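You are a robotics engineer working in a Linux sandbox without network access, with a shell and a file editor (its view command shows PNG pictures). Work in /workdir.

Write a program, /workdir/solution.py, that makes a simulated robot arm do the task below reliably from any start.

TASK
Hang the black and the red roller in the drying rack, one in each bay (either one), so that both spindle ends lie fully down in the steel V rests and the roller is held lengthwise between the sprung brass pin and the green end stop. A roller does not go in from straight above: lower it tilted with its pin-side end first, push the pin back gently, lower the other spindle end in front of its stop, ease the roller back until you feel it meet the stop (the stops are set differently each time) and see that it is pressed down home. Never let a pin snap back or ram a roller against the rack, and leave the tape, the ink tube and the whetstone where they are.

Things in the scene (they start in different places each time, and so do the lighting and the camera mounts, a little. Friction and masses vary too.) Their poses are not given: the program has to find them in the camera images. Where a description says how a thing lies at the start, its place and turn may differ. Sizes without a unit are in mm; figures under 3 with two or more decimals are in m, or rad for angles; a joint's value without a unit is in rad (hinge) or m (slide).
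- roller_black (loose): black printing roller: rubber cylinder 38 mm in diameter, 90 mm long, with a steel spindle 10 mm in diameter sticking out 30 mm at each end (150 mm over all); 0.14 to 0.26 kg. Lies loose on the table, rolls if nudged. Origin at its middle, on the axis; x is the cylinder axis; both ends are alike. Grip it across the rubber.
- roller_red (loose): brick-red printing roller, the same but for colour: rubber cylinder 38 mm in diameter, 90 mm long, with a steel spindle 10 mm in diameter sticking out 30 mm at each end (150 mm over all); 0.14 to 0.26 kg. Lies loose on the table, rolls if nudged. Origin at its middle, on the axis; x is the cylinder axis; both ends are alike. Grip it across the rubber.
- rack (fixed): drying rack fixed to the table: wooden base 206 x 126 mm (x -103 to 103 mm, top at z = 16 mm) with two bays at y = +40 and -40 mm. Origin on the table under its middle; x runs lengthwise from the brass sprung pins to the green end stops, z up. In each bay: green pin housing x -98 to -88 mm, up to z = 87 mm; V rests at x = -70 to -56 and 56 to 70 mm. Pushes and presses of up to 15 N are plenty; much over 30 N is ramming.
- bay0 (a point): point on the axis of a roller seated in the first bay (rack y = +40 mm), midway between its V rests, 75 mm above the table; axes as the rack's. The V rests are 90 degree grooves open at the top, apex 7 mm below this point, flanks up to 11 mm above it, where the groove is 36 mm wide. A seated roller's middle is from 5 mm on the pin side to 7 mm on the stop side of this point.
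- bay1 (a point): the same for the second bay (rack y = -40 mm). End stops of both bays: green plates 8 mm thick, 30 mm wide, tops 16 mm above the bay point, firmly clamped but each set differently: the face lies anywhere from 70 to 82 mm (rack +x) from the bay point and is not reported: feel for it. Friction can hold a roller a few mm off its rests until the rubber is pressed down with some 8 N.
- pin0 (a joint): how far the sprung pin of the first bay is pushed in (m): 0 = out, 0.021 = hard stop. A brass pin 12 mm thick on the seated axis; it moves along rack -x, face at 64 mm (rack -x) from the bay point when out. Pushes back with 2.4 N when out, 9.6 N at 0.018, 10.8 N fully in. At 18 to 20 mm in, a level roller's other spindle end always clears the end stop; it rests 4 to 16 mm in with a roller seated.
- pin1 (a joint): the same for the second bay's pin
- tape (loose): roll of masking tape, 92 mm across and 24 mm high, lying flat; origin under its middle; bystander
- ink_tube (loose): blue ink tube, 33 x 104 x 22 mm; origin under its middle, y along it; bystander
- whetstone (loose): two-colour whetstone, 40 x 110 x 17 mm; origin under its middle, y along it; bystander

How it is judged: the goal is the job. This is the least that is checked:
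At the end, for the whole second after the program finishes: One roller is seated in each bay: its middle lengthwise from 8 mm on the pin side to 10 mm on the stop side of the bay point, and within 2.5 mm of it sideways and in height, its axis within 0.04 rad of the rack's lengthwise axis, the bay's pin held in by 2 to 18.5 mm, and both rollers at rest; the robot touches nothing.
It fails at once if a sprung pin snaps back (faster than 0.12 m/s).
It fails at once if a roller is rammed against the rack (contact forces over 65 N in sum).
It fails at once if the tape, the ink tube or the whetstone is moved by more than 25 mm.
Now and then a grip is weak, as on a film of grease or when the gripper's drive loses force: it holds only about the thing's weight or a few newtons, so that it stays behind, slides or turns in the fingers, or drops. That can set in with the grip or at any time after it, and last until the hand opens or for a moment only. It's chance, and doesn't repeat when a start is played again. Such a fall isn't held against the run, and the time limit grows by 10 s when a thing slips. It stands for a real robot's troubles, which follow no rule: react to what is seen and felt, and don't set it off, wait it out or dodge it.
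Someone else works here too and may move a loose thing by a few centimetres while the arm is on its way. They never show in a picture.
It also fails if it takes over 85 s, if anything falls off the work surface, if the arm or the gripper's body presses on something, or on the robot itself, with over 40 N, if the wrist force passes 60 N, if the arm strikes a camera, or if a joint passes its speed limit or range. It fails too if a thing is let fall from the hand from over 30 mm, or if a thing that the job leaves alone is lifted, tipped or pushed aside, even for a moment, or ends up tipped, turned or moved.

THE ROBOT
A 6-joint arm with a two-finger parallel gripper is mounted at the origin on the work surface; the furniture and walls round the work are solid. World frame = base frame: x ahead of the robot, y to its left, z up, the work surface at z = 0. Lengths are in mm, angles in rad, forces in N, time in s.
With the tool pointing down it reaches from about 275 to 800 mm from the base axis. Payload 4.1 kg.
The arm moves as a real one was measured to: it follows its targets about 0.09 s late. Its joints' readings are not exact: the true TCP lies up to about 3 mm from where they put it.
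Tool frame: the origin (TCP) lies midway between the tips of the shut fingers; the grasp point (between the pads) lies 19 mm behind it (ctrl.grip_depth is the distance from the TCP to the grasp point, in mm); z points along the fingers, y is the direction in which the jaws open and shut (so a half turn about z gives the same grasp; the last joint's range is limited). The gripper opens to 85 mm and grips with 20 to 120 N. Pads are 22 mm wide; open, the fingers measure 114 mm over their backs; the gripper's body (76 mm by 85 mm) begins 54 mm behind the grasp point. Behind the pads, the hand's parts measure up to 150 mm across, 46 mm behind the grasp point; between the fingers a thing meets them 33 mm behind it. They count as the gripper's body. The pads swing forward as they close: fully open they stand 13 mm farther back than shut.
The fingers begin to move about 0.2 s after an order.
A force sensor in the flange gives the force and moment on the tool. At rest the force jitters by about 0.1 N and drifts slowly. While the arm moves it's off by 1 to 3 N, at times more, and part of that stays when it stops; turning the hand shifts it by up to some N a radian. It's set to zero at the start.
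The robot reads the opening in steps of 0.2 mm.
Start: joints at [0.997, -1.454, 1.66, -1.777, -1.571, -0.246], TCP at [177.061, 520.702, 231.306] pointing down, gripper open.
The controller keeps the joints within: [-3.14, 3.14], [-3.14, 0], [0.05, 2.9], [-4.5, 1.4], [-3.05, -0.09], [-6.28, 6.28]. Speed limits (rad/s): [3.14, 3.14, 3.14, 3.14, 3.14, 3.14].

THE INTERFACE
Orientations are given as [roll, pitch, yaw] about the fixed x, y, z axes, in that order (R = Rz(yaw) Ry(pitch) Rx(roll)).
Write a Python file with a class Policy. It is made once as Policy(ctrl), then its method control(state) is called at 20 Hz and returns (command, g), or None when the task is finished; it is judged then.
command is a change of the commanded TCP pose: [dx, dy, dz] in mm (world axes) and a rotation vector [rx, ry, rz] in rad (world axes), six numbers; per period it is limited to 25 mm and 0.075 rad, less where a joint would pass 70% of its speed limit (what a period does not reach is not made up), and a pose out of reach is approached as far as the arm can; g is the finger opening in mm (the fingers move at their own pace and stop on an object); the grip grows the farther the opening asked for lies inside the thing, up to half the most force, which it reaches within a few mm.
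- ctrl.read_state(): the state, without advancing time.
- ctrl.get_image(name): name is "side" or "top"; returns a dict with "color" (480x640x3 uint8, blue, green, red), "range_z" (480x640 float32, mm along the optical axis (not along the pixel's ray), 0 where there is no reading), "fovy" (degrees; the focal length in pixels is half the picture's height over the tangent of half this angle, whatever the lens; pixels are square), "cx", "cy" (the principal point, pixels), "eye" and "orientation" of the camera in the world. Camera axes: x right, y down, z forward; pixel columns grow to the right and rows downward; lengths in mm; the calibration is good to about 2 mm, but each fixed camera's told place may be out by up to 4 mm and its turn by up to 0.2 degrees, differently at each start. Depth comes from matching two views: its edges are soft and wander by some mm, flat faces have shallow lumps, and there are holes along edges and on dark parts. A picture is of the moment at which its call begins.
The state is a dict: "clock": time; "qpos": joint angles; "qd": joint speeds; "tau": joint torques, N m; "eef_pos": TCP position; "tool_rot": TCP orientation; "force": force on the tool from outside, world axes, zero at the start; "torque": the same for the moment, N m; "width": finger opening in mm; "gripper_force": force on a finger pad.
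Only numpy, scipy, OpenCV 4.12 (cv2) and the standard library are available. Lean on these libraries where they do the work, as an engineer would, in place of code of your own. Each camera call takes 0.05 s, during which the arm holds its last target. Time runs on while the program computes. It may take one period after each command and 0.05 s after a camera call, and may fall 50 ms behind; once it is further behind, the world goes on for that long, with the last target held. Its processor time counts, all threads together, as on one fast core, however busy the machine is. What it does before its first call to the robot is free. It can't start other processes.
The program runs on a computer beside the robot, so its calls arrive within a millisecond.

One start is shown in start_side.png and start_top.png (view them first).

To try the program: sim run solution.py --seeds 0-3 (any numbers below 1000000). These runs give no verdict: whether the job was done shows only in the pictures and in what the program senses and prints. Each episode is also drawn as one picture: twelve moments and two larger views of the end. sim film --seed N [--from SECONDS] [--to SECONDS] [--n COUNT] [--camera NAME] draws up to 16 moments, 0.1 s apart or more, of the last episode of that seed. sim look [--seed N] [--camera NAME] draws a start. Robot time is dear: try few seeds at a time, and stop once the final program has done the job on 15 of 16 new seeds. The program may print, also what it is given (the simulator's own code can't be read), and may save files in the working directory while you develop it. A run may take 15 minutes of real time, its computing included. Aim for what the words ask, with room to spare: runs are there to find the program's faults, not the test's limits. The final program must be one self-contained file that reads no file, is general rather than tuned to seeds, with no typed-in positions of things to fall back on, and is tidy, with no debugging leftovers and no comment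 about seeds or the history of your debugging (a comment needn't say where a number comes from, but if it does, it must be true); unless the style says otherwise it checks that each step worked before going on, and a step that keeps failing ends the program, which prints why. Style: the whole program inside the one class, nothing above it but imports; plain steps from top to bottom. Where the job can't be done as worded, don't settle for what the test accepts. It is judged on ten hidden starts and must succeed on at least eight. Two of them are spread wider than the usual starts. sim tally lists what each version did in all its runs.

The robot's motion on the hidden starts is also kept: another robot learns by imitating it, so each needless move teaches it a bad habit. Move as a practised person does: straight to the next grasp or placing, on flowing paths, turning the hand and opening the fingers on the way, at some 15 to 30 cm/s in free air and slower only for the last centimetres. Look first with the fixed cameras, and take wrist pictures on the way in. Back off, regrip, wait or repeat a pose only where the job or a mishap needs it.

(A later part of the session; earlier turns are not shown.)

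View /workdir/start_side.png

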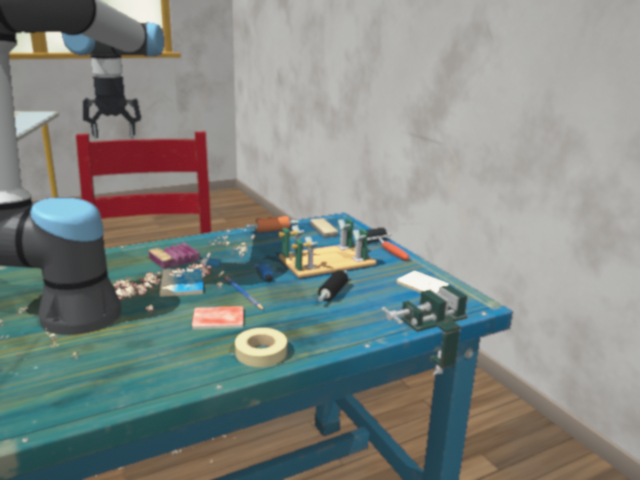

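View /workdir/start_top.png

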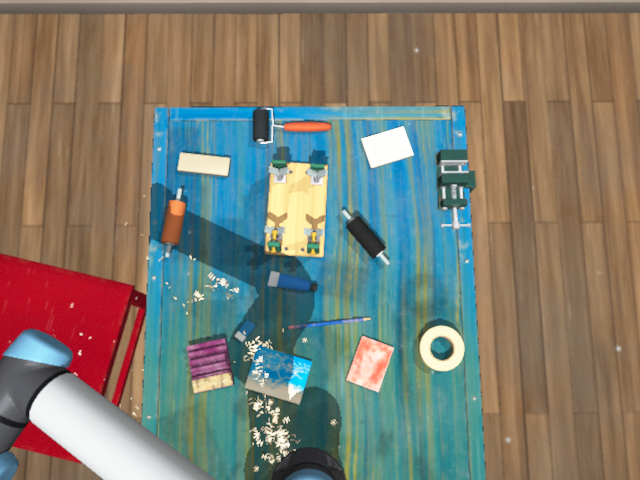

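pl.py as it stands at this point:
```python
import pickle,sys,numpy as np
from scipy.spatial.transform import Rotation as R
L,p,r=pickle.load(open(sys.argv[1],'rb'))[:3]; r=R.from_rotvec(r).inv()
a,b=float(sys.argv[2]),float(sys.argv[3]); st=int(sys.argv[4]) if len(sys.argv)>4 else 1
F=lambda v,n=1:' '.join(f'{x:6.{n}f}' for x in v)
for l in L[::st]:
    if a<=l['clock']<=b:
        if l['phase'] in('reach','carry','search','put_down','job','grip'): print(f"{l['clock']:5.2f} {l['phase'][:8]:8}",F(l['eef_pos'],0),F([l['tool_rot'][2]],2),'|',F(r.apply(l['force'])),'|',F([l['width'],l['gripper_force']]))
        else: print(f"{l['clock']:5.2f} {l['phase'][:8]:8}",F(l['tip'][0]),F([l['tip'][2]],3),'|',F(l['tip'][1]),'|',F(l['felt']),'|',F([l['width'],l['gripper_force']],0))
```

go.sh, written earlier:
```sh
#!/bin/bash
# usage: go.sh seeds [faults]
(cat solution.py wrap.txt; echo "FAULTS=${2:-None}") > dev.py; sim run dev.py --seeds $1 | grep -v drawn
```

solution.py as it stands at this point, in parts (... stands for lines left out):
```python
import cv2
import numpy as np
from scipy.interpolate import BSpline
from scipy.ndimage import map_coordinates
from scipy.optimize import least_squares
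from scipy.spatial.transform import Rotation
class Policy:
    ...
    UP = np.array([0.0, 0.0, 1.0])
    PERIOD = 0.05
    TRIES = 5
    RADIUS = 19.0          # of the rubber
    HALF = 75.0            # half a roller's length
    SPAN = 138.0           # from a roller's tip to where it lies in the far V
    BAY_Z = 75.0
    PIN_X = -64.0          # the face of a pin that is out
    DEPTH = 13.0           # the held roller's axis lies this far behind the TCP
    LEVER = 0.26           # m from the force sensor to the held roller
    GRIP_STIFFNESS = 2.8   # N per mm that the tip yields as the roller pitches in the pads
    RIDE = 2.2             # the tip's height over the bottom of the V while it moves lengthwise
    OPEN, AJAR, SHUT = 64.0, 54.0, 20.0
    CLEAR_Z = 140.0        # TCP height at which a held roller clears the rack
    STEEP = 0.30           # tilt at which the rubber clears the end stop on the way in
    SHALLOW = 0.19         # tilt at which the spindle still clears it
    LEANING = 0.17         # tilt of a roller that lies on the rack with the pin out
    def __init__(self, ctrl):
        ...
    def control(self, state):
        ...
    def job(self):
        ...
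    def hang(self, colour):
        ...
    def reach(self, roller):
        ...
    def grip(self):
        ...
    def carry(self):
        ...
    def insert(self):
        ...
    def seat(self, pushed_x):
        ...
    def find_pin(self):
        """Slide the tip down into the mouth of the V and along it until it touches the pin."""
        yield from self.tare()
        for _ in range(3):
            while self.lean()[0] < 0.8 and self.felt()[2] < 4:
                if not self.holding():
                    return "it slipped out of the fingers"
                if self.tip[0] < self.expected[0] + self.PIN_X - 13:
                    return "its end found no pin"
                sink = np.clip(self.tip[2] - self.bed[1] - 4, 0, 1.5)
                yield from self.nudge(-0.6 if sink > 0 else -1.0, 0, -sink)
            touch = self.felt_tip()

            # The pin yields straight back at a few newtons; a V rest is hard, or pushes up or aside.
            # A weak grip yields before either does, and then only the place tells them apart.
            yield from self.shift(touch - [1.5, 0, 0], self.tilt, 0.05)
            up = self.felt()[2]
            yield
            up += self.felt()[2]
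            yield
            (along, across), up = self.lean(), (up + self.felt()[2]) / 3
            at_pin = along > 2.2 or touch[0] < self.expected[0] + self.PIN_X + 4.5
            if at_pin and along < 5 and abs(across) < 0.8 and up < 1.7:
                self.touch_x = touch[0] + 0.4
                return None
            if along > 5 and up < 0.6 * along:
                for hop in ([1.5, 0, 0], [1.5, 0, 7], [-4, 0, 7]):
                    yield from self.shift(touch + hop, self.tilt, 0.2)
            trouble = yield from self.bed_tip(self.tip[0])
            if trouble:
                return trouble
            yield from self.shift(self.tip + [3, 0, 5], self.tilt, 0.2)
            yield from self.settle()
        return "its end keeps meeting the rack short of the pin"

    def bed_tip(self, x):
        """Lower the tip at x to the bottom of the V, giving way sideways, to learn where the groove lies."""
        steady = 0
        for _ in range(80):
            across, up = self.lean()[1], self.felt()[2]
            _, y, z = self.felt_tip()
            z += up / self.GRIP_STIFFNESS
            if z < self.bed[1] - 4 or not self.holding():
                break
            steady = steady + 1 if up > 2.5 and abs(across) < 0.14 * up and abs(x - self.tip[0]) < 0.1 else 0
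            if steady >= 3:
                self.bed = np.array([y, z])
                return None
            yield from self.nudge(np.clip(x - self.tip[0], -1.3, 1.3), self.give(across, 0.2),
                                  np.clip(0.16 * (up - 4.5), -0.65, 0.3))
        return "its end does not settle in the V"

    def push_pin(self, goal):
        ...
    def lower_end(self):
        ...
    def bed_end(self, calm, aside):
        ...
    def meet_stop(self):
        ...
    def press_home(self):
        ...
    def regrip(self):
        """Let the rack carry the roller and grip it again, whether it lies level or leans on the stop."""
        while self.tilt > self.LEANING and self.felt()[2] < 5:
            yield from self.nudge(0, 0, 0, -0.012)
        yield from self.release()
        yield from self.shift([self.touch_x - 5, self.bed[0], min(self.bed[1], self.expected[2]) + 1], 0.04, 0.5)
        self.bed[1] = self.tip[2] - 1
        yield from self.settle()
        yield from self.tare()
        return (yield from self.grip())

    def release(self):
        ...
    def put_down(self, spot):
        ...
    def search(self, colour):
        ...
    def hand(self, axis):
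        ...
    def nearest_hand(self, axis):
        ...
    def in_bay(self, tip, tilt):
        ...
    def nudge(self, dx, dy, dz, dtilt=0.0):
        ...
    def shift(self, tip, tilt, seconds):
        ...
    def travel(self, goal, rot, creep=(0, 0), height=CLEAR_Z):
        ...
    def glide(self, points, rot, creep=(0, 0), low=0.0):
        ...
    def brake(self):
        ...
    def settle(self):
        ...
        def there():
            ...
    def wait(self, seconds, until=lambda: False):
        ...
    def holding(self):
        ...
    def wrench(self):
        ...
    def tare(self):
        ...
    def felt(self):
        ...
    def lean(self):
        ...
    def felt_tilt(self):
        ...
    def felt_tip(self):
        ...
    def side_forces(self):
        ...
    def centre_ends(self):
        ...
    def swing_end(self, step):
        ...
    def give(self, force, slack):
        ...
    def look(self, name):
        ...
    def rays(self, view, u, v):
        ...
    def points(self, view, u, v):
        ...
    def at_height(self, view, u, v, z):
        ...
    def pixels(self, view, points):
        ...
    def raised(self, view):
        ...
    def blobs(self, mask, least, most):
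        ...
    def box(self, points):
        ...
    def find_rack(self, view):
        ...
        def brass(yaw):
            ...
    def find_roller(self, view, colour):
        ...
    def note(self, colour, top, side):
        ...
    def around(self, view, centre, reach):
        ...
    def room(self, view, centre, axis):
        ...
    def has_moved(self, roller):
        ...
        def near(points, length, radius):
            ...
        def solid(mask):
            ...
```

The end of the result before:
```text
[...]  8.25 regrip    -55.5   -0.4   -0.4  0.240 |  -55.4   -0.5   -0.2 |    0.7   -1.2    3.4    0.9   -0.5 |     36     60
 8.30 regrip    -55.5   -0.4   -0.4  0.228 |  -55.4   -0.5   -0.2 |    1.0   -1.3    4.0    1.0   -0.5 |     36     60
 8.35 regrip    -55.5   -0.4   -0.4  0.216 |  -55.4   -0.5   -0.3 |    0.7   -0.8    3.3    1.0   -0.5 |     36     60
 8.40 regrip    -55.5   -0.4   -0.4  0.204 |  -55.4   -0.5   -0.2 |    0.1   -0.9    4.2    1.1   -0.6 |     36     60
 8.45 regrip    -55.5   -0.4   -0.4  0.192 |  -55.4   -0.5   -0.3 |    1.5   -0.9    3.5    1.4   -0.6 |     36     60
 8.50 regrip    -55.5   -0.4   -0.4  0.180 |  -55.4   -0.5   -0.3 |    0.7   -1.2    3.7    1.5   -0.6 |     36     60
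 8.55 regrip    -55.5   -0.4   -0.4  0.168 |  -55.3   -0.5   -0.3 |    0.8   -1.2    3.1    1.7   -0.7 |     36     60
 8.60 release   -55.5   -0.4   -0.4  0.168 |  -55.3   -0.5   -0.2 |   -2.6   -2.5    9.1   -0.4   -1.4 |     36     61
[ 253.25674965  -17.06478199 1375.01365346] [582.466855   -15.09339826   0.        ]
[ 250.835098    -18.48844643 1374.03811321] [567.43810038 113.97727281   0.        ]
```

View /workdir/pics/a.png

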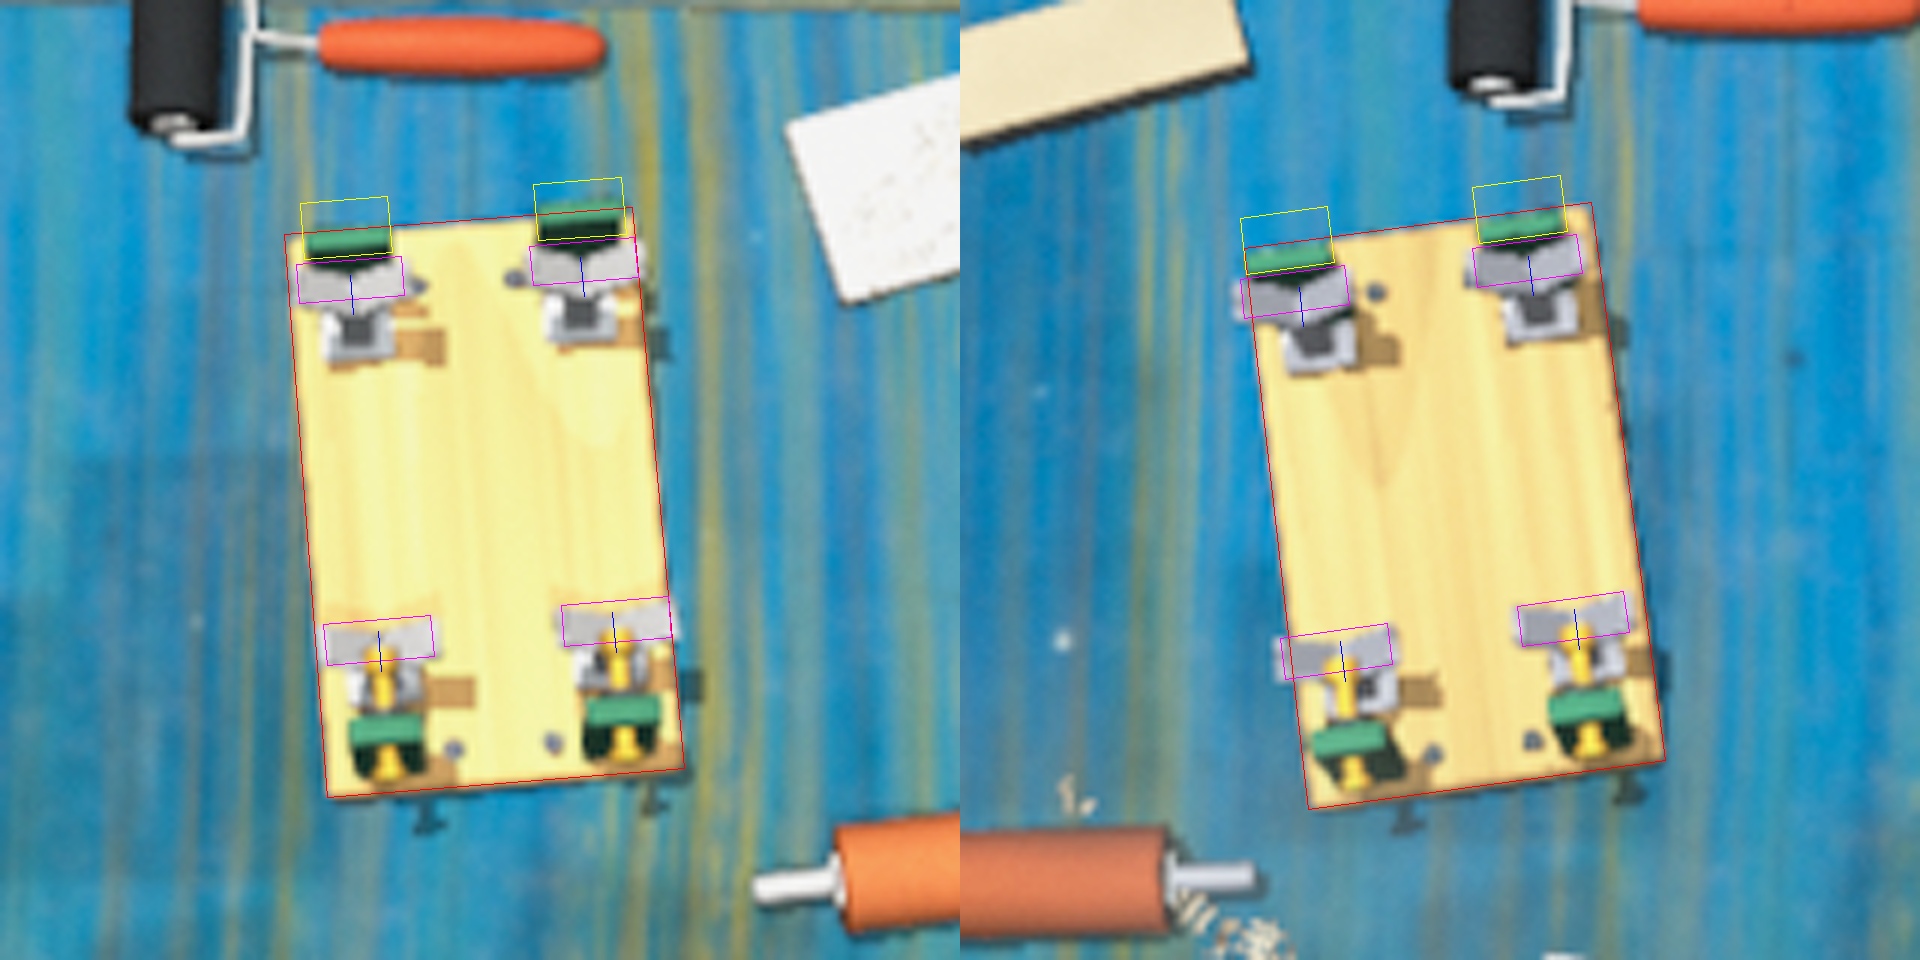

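```bash
cd /workdir && python3 pl.py logs/L582_-15.pkl 2.9 4.6 | cut -c1-125; python3 pl.py logs/L582_-15.pkl 15.3 22.5 2| cut -c1-125
```

```text
 2.90 reach       550    239     15   0.25 |   -1.9   -0.5   -0.5 |   63.9    0.0
 2.95 reach       550    239     12   0.25 |   -1.6   -1.1   -0.7 |   63.9    0.0
 3.00 grip        550    239      9   0.25 |   -1.0   -1.1   -1.0 |   63.9    0.0
 3.05 grip        550    239      7   0.25 |   -1.1   -0.9   -1.0 |   63.9    0.0
 3.10 grip        550    239      6   0.25 |   -1.5   -0.5   -0.3 |   63.9    0.0
 3.15 grip        550    239      6   0.25 |   -1.2   -0.7    0.1 |   63.9    0.0
 3.20 grip        550    239      6   0.25 |   -1.3   -0.6   -0.1 |   63.9    0.0
 3.25 grip        550    239      6   0.25 |   -0.9   -0.5   -0.2 |   58.1    0.0
 3.30 grip        550    239      6   0.25 |   -0.9   -0.8   -0.1 |   50.8    0.0
 3.35 grip        550    239      6   0.25 |   -1.0   -0.9   -0.4 |   43.4    0.0
 3.40 carry       550    239      6   0.25 |   -8.8   -1.3   17.2 |   36.4   59.0
 3.45 carry       550    239      6   0.25 |   -0.0   -0.3   -1.3 |   36.2   59.8
 3.50 carry       550    239      7   0.25 |   -0.7   -0.3   -2.2 |   36.2   59.9
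 3.55 carry       549    239      9   0.25 |   -0.9   -0.8   -2.3 |   36.2   59.9
 3.60 carry       549    239     14   0.25 |   -1.5   -0.9   -2.7 |   36.2   60.3
 3.65 carry       549    239     20   0.25 |   -1.7   -0.4   -3.7 |   36.2   60.3
 3.70 carry       549    239     28   0.25 |   -2.2   -1.0   -3.7 |   36.2   60.3
 3.75 carry       549    239     38   0.25 |   -1.0   -0.7   -3.6 |   36.4   52.3
 3.80 carry       549    239     51   0.25 |   -1.6   -1.6   -2.6 |   36.5   45.1
 3.85 carry       550    239     64   0.25 |   -1.1   -0.3   -1.4 |   36.5   44.0
 3.90 carry       550    239     76   0.25 |   -2.1   -0.3   -0.8 |   36.5   43.8
 3.95 carry       550    239     87   0.25 |   -2.0   -1.1   -1.3 |   36.5   43.8
 4.00 carry       550    239     97   0.25 |   -0.9   -0.9   -1.4 |   36.5   43.8
 4.05 carry       550    239    105   0.25 |   -1.5    0.1   -2.1 |   36.5   43.8
 4.10 carry       550    238    112   0.25 |   -1.2    0.9   -1.6 |   36.5   43.8
 4.15 carry       551    236    118   0.25 |   -1.1    0.3   -1.4 |   36.5   43.8
 4.20 carry       552    231    123   0.24 |   -0.7    0.9   -1.5 |   36.5   43.8
 4.25 carry       554    223    128   0.24 |   -0.3    0.6   -2.2 |   36.5   43.8
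 4.30 carry       556    213    132   0.23 |   -1.9    0.4   -0.9 |   36.5   43.8
 4.35 carry       559    201    135   0.22 |   -1.2   -0.1   -2.2 |   36.5   43.8
 4.40 carry       563    188    137   0.21 |   -1.5   -0.6   -1.7 |   36.5   43.8
 4.45 carry       566    174    138   0.20 |   -0.8   -0.7   -1.3 |   36.5   43.8
 4.50 carry       569    161    139   0.19 |   -0.6   -0.1   -1.8 |   36.7   43.8
 4.55 carry       572    147    140   0.18 |   -1.4   -0.8   -1.5 |   36.7   43.8
 4.60 carry       576    133    140   0.16 |   -1.7   -0.9   -1.0 |   36.7   43.8
15.30 reach       452   -187     20  -1.44 |   -4.1   -0.1   -0.2 |   63.9    0.0
15.40 reach       452   -187     13  -1.44 |   -4.1   -0.0   -0.5 |   63.9    0.0
15.50 grip        452   -187      8  -1.44 |   -4.0   -0.1   -1.4 |   63.9    0.0
15.60 grip        452   -187      6  -1.44 |   -3.8   -0.4   -0.9 |   63.9    0.0
15.70 grip        452   -187      6  -1.44 |   -4.2   -0.1   -0.5 |   63.9    0.0
15.80 grip        452   -187      6  -1.44 |   -3.7   -0.2   -0.8 |   50.8    0.0
15.90 carry       452   -187      6  -1.44 |  -11.2    6.0   21.5 |   36.4   58.7
16.00 carry       452   -187      7  -1.44 |   -4.0   -0.0   -3.0 |   36.2   60.0
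16.10 carry       452   -187     14  -1.44 |   -4.1   -0.2   -3.4 |   36.2   60.0
16.20 carry       452   -187     28  -1.44 |   -3.6   -0.0   -4.2 |   36.2   60.0
16.30 carry       452   -187     51  -1.44 |   -4.8   -0.2   -2.9 |   36.2   60.0
16.40 carry       452   -187     76  -1.44 |   -4.8    0.4   -1.9 |   36.2   60.0
16.50 carry       452   -187     97  -1.44 |   -4.4    0.2   -2.0 |   36.2   60.0
16.60 carry       453   -186    113  -1.43 |   -5.4    0.0   -1.7 |   36.2   60.0
16.70 carry       459   -181    124  -1.39 |   -5.6   -1.1   -1.8 |   36.2   60.0
16.80 carry       472   -170    132  -1.29 |   -3.3    0.3   -2.0 |   36.2   59.9
16.90 carry       485   -159    136  -1.17 |   -2.5   -0.0   -1.7 |   36.2   59.9
17.00 carry       496   -149    138  -1.05 |   -3.7    0.2   -0.8 |   36.2   60.0
17.10 carry       506   -141    139  -0.93 |   -4.4   -0.1   -1.8 |   36.2   60.0
17.20 carry       516   -132    140  -0.81 |   -3.8   -1.1   -2.2 |   36.2   60.0
17.30 carry       526   -124    140  -0.69 |   -3.5   -1.0   -2.8 |   36.2   60.0
17.40 carry       535   -116    140  -0.56 |   -3.0   -1.0   -1.2 |   36.2   60.0
17.50 carry       545   -107    139  -0.44 |   -2.8   -1.3   -2.2 |   36.2   60.0
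17.60 carry       555    -99    139  -0.32 |   -2.6   -0.7   -1.8 |   36.2   60.0
17.70 carry       567    -89    137  -0.19 |   -2.7   -1.9   -2.2 |   36.2   60.0
17.80 carry       580    -77    133  -0.07 |   -4.1   -1.1   -1.2 |   36.2   60.0
17.90 carry       594    -65    126   0.03 |   -1.6   -1.0   -2.0 |   36.2   60.0
18.00 carry       604    -57    116   0.08 |   -1.2   -0.7   -2.6 |   36.2   60.0
18.10 carry       607    -54    107   0.09 |   -1.9   -0.8   -2.8 |   36.2   60.0
18.20 settle    -53.0    0.0   15.0  0.300 |  -53.3    0.0   16.8 |   -0.4    0.4   -2.2   -2.0    0.1 |     36     60
18.30 tare      -53.0    0.0   15.0  0.300 |  -53.2    0.1   14.9 |   -0.5   -0.5   -1.8   -2.0    0.0 |     36     60
18.40 find_pin  -53.6    0.0   13.5  0.300 |  -53.1    0.1   14.8 |   -0.0   -0.1    0.0    0.0   -0.0 |     36     60
18.50 find_pin  -54.8    0.0   10.5  0.300 |  -53.4   -0.1   14.0 |   -0.7    0.3    0.2    0.2    0.0 |     36     60
18.60 find_pin  -56.0    0.0    7.5  0.300 |  -54.6    0.0   11.2 |   -0.4    0.5   -0.1    0.1   -0.0 |     36     60
18.70 find_pin  -57.2    0.0    4.5  0.300 |  -55.8    0.0    8.2 |   -0.0    0.2    0.1   -0.1    0.0 |     36     60
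18.80 find_pin  -58.3    0.0    5.4  0.300 |  -56.8    0.0    5.4 |    2.1    0.3    3.1    2.7    0.1 |     36     60
18.90 find_pin  -58.3    0.0    5.4  0.300 |  -57.8   -0.0    5.0 |    3.0    0.2    2.7    3.1   -0.1 |     36     60
19.00 bed_tip   -58.3    0.0    4.6  0.300 |  -58.0   -0.0    5.5 |    2.6    0.1    2.0    3.2   -0.0 |     36     60
19.10 bed_tip   -58.3    0.0    4.0  0.300 |  -58.0   -0.0    5.1 |    3.1    0.1    3.0    3.3    0.1 |     36     60
19.20 find_pin  -57.6    0.0    5.1  0.300 |  -58.0   -0.1    4.5 |    2.9    0.2    3.9    3.3    0.1 |     36     60
19.30 find_pin  -56.1    0.0    7.6  0.300 |  -57.7    0.0    4.8 |    2.2    0.2    2.2    2.6    0.1 |     36     60
19.40 settle    -55.3    0.0    8.8  0.300 |  -56.5    0.0    6.8 |   -0.0    0.2    0.4   -0.0   -0.0 |     36     60
19.50 find_pin  -56.3    0.0    8.8  0.300 |  -55.5   -0.0    8.5 |   -0.3    0.3    0.0    0.2    0.0 |     36     60
19.60 find_pin  -58.3    0.0    8.8  0.300 |  -56.0   -0.0    8.7 |   -0.4    0.1   -0.3    0.1    0.1 |     36     60
19.70 find_pin  -59.3    0.0    8.7  0.300 |  -57.8    0.0    8.7 |    2.7    0.3   -0.0    2.9   -0.0 |     36     60
19.80 find_pin  -59.3    0.0    8.7  0.300 |  -59.0    0.0    8.8 |    2.7   -0.1   -0.1    3.2   -0.0 |     36     60
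19.90 bed_tip   -56.7    0.0    7.4  0.300 |  -59.0    0.1    8.7 |    1.8    0.1    0.2    2.7    0.0 |     36     60
20.00 bed_tip   -54.9    0.0    6.2  0.300 |  -57.2    0.0    7.9 |   -0.3   -0.4    0.1   -0.1   -0.1 |     36     60
20.10 bed_tip   -54.9    0.0    4.9  0.300 |  -55.4    0.0    6.4 |   -0.0    0.2   -1.1    0.3   -0.0 |     36     60
20.20 bed_tip   -54.9    0.0    3.6  0.300 |  -55.0    0.0    5.1 |   -0.4    0.2   -0.1    0.1   -0.0 |     36     60
20.30 bed_tip   -54.9    0.0    2.3  0.300 |  -54.9    0.1    3.8 |    0.1    0.5   -0.2    0.0   -0.0 |     36     60
20.40 bed_tip   -54.9    0.0    1.0  0.300 |  -55.0    0.1    2.5 |    0.8    0.3    0.5   -0.0    0.0 |     36     60
20.50 bed_tip   -54.9    0.1    0.0  0.300 |  -54.9    0.1    1.3 |    0.7    0.6    1.9    0.6    0.6 |     36     60
20.60 regrip    -54.9    0.1    0.0  0.276 |  -54.8    0.1    0.4 |    0.9    0.8    3.4    1.0    1.1 |     36     60
20.70 regrip    -54.9    0.1    0.0  0.252 |  -54.8    0.1    0.2 |    1.0    2.2    3.3    0.9    1.5 |     36     60
20.80 regrip    -54.9    0.1    0.0  0.228 |  -54.7    0.1    0.2 |    0.7    1.5    3.6    0.9    1.4 |     36     60
20.90 regrip    -54.9    0.1    0.0  0.204 |  -54.7    0.1    0.2 |    0.6    1.9    3.9    1.0    1.4 |     36     60
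21.00 regrip    -54.9    0.1    0.0  0.180 |  -54.7    0.2    0.2 |    0.4    2.0    3.4    1.5    1.6 |     36     60
21.10 release   -54.9    0.1    0.0  0.168 |  -54.7    0.2    0.3 |   -6.7    5.2   15.0   -3.5    4.4 |     36     62
21.20 release   -54.9    0.1    0.0  0.168 |  -54.5    0.4    0.9 |  -11.6    8.6   19.6   -6.7    7.6 |     36     62
21.30 release   -54.9    0.1    0.0  0.168 |  -54.4    0.5    0.9 |   -9.5    8.3   18.8   -5.1    7.5 |     36     62
21.40 regrip    -55.6    0.1    0.1  0.155 |  -54.8    0.1    0.2 |   -0.1    0.5    1.5    1.2   -0.1 |     49      0
21.50 regrip    -57.1    0.0    0.3  0.130 |  -55.4    0.1    0.1 |   -0.1    1.0    1.7    1.3   -0.0 |     54      0
21.60 regrip    -58.6    0.0    0.5  0.104 |  -56.7   -0.0    0.3 |   -0.3    0.0    1.8    1.4    0.0 |     54      0
21.70 regrip    -60.1   -0.0    0.7  0.078 |  -58.2   -0.0    0.5 |    0.5    0.3    1.3    1.6    0.0 |     54      0
21.80 regrip    -61.6   -0.0    0.9  0.053 |  -59.7   -0.0    0.6 |    0.2    0.4    1.3    1.7   -0.0 |     54      0
21.90 settle    -62.4   -0.1    1.0  0.040 |  -61.2   -0.1    0.8 |   -0.7    0.2    1.5    2.0   -0.0 |     54      0
22.00 tare      -62.4   -0.1    1.0  0.040 |  -62.1   -0.1    0.9 |    0.0    0.3    1.6    2.1   -0.0 |     54      0
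22.10 tare      -62.4   -0.1    1.0  0.040 |  -62.3   -0.1    1.0 |    0.6    0.2    1.6    2.0    0.1 |     54      0
22.20 grip        599    -54     66   0.09 |   -1.6   -1.5   -0.4 |   54.1    0.0
22.30 grip        599    -54     66   0.09 |   -1.2   -1.6   -0.5 |   54.1    0.0
22.40 grip        599    -54     66   0.09 |   -1.1   -1.6   -0.5 |   48.1    0.0
22.50 push_pin  -63.9    0.3    2.2  0.050 |  -62.2    1.2    1.1 |   -4.4   12.8    9.0   -3.6   13.2 |     37     59
```

```bash
cd /workdir && python3 - <<'E'
s=open('solution.py').read()
s=s.replace("""            touch = self.felt_tip()

""","""            touch = self.felt_tip()

            # A tip that is still sinking rubs on what it has met; lifting it a little sheds that friction.
            lift = 1.0 if touch[2] > self.tip[2] + 0.2 else 0.0

""")
s=s.replace("yield from self.shift(touch - [1.5, 0, 0], self.tilt, 0.05)\n","yield from self.shift(touch + [-1.5, 0, lift], self.tilt, 0.05)\n            yield from self.wait(0.1 * lift)\n")
s=s.replace("if z < self.bed[1] - 4 or not self.holding():","if z < min(self.bed[1], self.expected[2]) - 4 or not self.holding():")
s=s.replace("""            yield from self.nudge(0, 0, 0, -0.012)
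        yield from self.release()
""","""            yield from self.nudge(0, 0, 0, -0.012)
        yield from self.wait(0.15, until=lambda: self.felt()[2] > 5)
        yield from self.shift(self.tip, self.felt_tilt(), 0.05)
        yield from self.release()
""")
open('solution.py','w').write(s)
E
./go.sh 114-115 None 2;./go.sh 109 None 2; ./go.sh 2 "{None:dict(ph='tare',k=1,g=37.9)}" 2;  python3 pl.py logs/L567_114.pkl 5.7 6.6 | cut -c1-125
```

```text
seed 114: ran (49.2 s)
  peaks (forces smoothed over 0.04 s; joint_speed as a share of its limit): {'wrist_N': 25.15, 'joint_speed': 0.34}
  printed:
      side 8 0 175 64.0 [550. 239.  19.]
    Gripping afresh: its end does not settle in the V.
      t=12.5 press None touch -62.8 bed [0. 0.] tip [-81.    1.2   1.9] tilt -0.092 felt [-2.3  0.6 15. ] pin 18.2 yaw -0.0025 stop [[-81.5, 2.7], [-81.0, -1.8]]
      side 0 0 430 64.0 [ 452. -187.   19.]
      t=25.2 press None touch -56.4 bed [1.3 0.3] tip [-66.6   1.6   1.9] tilt -0.022 felt [-2.4  2.1 14.9] pin 10.2 yaw -0.0015 stop [[-66.7, 4.2], [-66.5, -6.8]]
    Both rollers hang in the rack.
       touch far [[1.39, 5.48], [0.92, 21.65], [1.53, -0.34], [1.33, 4.19]] 
            near [[1.13, 5.32], [0.76, 21.79], [1.32, -0.41], [1.15, 4.51]]
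       touch far [[3.77, 4.92], [1.71, 21.54], [2.33, 0.45], [2.16, 3.91]] 
            near [[1.54, 6.09], [1.14, 21.56], [1.79, -0.34], [1.57, 4.94]]
    log 582_-15 yaw 0.09
seed 115: ran (47.95 s)
  peaks (forces smoothed over 0.04 s; joint_speed as a share of its limit): {'wrist_N': 25.81, 'joint_speed': 0.54}
  printed:
      side 1 0 101 64.0 [431. 257.  19.]
      t=11.3 press None touch -57.1 bed [-0.6  0.9] tip [-73.6  -0.8   2.7] tilt -0.032 felt [-2.7 -0.6 14.7] pin 16.6 yaw -0.0041 stop [[-73.7, 3.3], [-73.5, -3.8]]
      side 1 0 384 64.0 [ 382. -194.   19.]
      t=24.2 press None touch -60.5 bed [-1.8 -0.4] tip [-77.1  -2.1   1.3] tilt -0.013 felt [-2.3  0.7 15.1] pin 16.6 yaw 0.0073 stop [[-77.1, -0.6], [-76.9, -6.7]]
    Both rollers hang in the rack.
       touch far [[1.35, 5.94], [0.89, 21.75], [1.49, 0.52], [1.29, 4.87]] 
            near [[1.01, 6.61], [0.67, 21.94], [1.21, -0.59], [1.01, 5.19]]
       touch far [[1.36, 5.51], [0.89, 21.82], [1.61, 0.21], [1.36, 3.87]] 
            near [[1.03, 7.58], [0.71, 22.56], [1.31, -0.56], [1.09, 5.16]]
    log 567_114 yaw 0.13
2 run
seed 109: ran (45.7 s)
  peaks (forces smoothed over 0.04 s; joint_speed as a share of its limit): {'wrist_N': 24.62, 'joint_speed': 0.52}
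  printed:
      side 0 0 174 64.0 [525. 130.  19.]
      t=10.2 press None touch -62.0 bed [0.  0.2] tip [-78.    0.    1.9] tilt -0.021 felt [-2.6 -0.  14.6] pin 16.1 yaw 0.0009 stop [[-78.2, 6.4], [-78.0, -4.2]]
      side 0 0 427 64.0 [ 403. -161.   19.]
      t=21.8 press None touch -61.9 bed [-0.   0.3] tip [-75.4   0.    1.9] tilt -0.020 felt [-2.9  0.7 14.6] pin 13.5 yaw -0.0025 stop [[-75.8, 5.2], [-75.4, -4.0]]
    Both rollers hang in the rack.
       touch far [[1.35, 5.18], [0.88, 21.14], [1.47, 0.2], [1.28, 4.49]] 
            near [[1.1, 6.01], [0.73, 21.91], [1.3, 0.08], [1.12, 3.68]]
       touch far [[1.46, 6.49], [1.02, 21.24], [1.7, 0.07], [1.45, 4.75]] 
            near [[1.15, 5.94], [0.8, 21.33], [1.4, 0.25], [1.18, 5.24]]
    log 605_-14 yaw -0.07
1 run
seed 2: ran (51.1 s)
  peaks (forces smoothed over 0.04 s; joint_speed as a share of its limit): {'wrist_N': 25.25, 'joint_speed': 0.55}; upsets: ['roller_black was moved 19 mm at 14.9 s']
  printed:
      side 1 0 116 64.0 [436. 222.  19.]
      inject {'ph': 'tare', 'k': 1, 'g': 37.9, 'on': True, 'done': True, 't': 0} 5.2
    Gripping afresh: its end does not settle in the V.
      t=13.8 press None touch -60.9 bed [0. 0.] tip [-73.4   0.9   1.6] tilt -0.114 felt [-2.3  0.4 14.5] pin 12.5 yaw 0.0068 stop [[-73.9, 2.4], [-73.4, -2.7]]
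      side 156 138 252 64.0 [ 457. -141.   19.]
    The black roller: it has been moved.
      side 1 0 292 64.0 [ 473. -150.   19.]
      t=27.6 press None touch -62.9 bed [ 0.5 -0.4] tip [-73.8   0.6   1.2] tilt -0.012 felt [-2.5 -0.5 14.8] pin 10.9 yaw 0.0056 stop [[-73.8, 0.4], [-73.7, -6.5]]
    Both rollers hang in the rack.
       touch far [[1.43, 6.28], [0.86, 21.27], [1.42, 0.21], [1.3, 4.14]] 
            near [[1.08, 5.6], [0.68, 22.45], [1.31, 0.12], [1.05, 5.17]]
       touch far [[1.43, 6.24], [0.89, 21.29], [1.51, -0.18], [1.33, 4.5]] 
            near [[1.14, 6.23], [0.7, 21.05], [1.3, -0.25], [1.09, 4.69]]
    log 560_-0 yaw -0.18
1 run
 5.70 find_pin  -56.6    0.0    6.0  0.300 |  -55.2    0.0    9.7 |   -0.4    0.0    0.5    0.0   -0.0 |     36     60
 5.75 find_pin  -57.2    0.0    4.5  0.300 |  -55.8    0.0    8.2 |    0.1   -0.4    0.2    0.0   -0.0 |     36     60
 5.80 find_pin  -57.8    0.0    4.0  0.300 |  -56.4    0.0    6.7 |   -0.5   -0.4   -0.3   -0.0   -0.1 |     36     60
 5.85 find_pin  -58.8    0.0    4.0  0.300 |  -57.0    0.0    5.3 |   -0.4   -0.5   -0.6   -0.1    0.0 |     36     60
 5.90 find_pin  -59.0   -0.0    5.5  0.300 |  -57.5   -0.0    4.5 |    2.5   -0.5    2.2    2.9   -0.0 |     36     60
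 5.95 find_pin  -59.0   -0.0    5.5  0.300 |  -58.1   -0.0    4.3 |    2.1   -0.4    1.9    2.8    0.0 |     36     60
 6.00 find_pin  -59.0   -0.0    5.5  0.300 |  -58.6   -0.0    4.8 |    2.1   -0.3    2.0    3.1   -0.0 |     36     60
 6.05 find_pin  -59.0   -0.0    5.5  0.300 |  -58.7   -0.0    5.4 |    2.8   -0.4    0.8    3.2    0.0 |     36     60
 6.10 find_pin  -59.0   -0.0    5.5  0.300 |  -58.7   -0.0    5.5 |    2.9   -0.5    0.7    3.3    0.0 |     36     60
 6.15 bed_tip   -57.7   -0.0    4.8  0.300 |  -58.8   -0.0    5.5 |    3.1   -0.5    0.6    3.1    0.1 |     36     60
 6.20 bed_tip   -56.4   -0.0    4.3  0.300 |  -58.7    0.0    5.5 |    2.1   -0.2    0.9    2.6   -0.0 |     36     60
 6.25 bed_tip   -55.1   -0.0    3.8  0.300 |  -58.0    0.0    5.2 |    1.9   -0.2    1.5    2.4    0.2 |     36     60
 6.30 bed_tip   -54.6   -0.0    3.2  0.300 |  -56.9    0.0    4.6 |   -0.2   -0.7    1.1    0.0    0.1 |     36     60
 6.35 bed_tip   -54.6   -0.0    2.6  0.300 |  -55.9    0.0    4.0 |    0.2   -0.6    0.5    0.2   -0.0 |     36     60
 6.40 bed_tip   -54.6   -0.0    1.9  0.300 |  -55.1    0.0    3.4 |    0.3   -0.4    0.3    0.2    0.0 |     36     60
 6.45 bed_tip   -54.6   -0.0    1.3  0.300 |  -54.8   -0.0    2.8 |    0.1   -0.5    0.5    0.2   -0.0 |     36     60
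 6.50 bed_tip   -54.6   -0.0    0.7  0.300 |  -54.7    0.0    2.2 |   -0.6   -0.5    0.6    0.0   -0.0 |     36     60
 6.55 bed_tip   -54.6   -0.0    0.2  0.300 |  -54.6   -0.0    1.6 |    0.1   -0.6    1.7    0.2   -0.2 |     36     60
 6.60 bed_tip   -54.6   -0.0   -0.1  0.300 |  -54.6   -0.0    1.0 |    0.5   -0.9    2.6    0.5   -0.4 |     36     60
```

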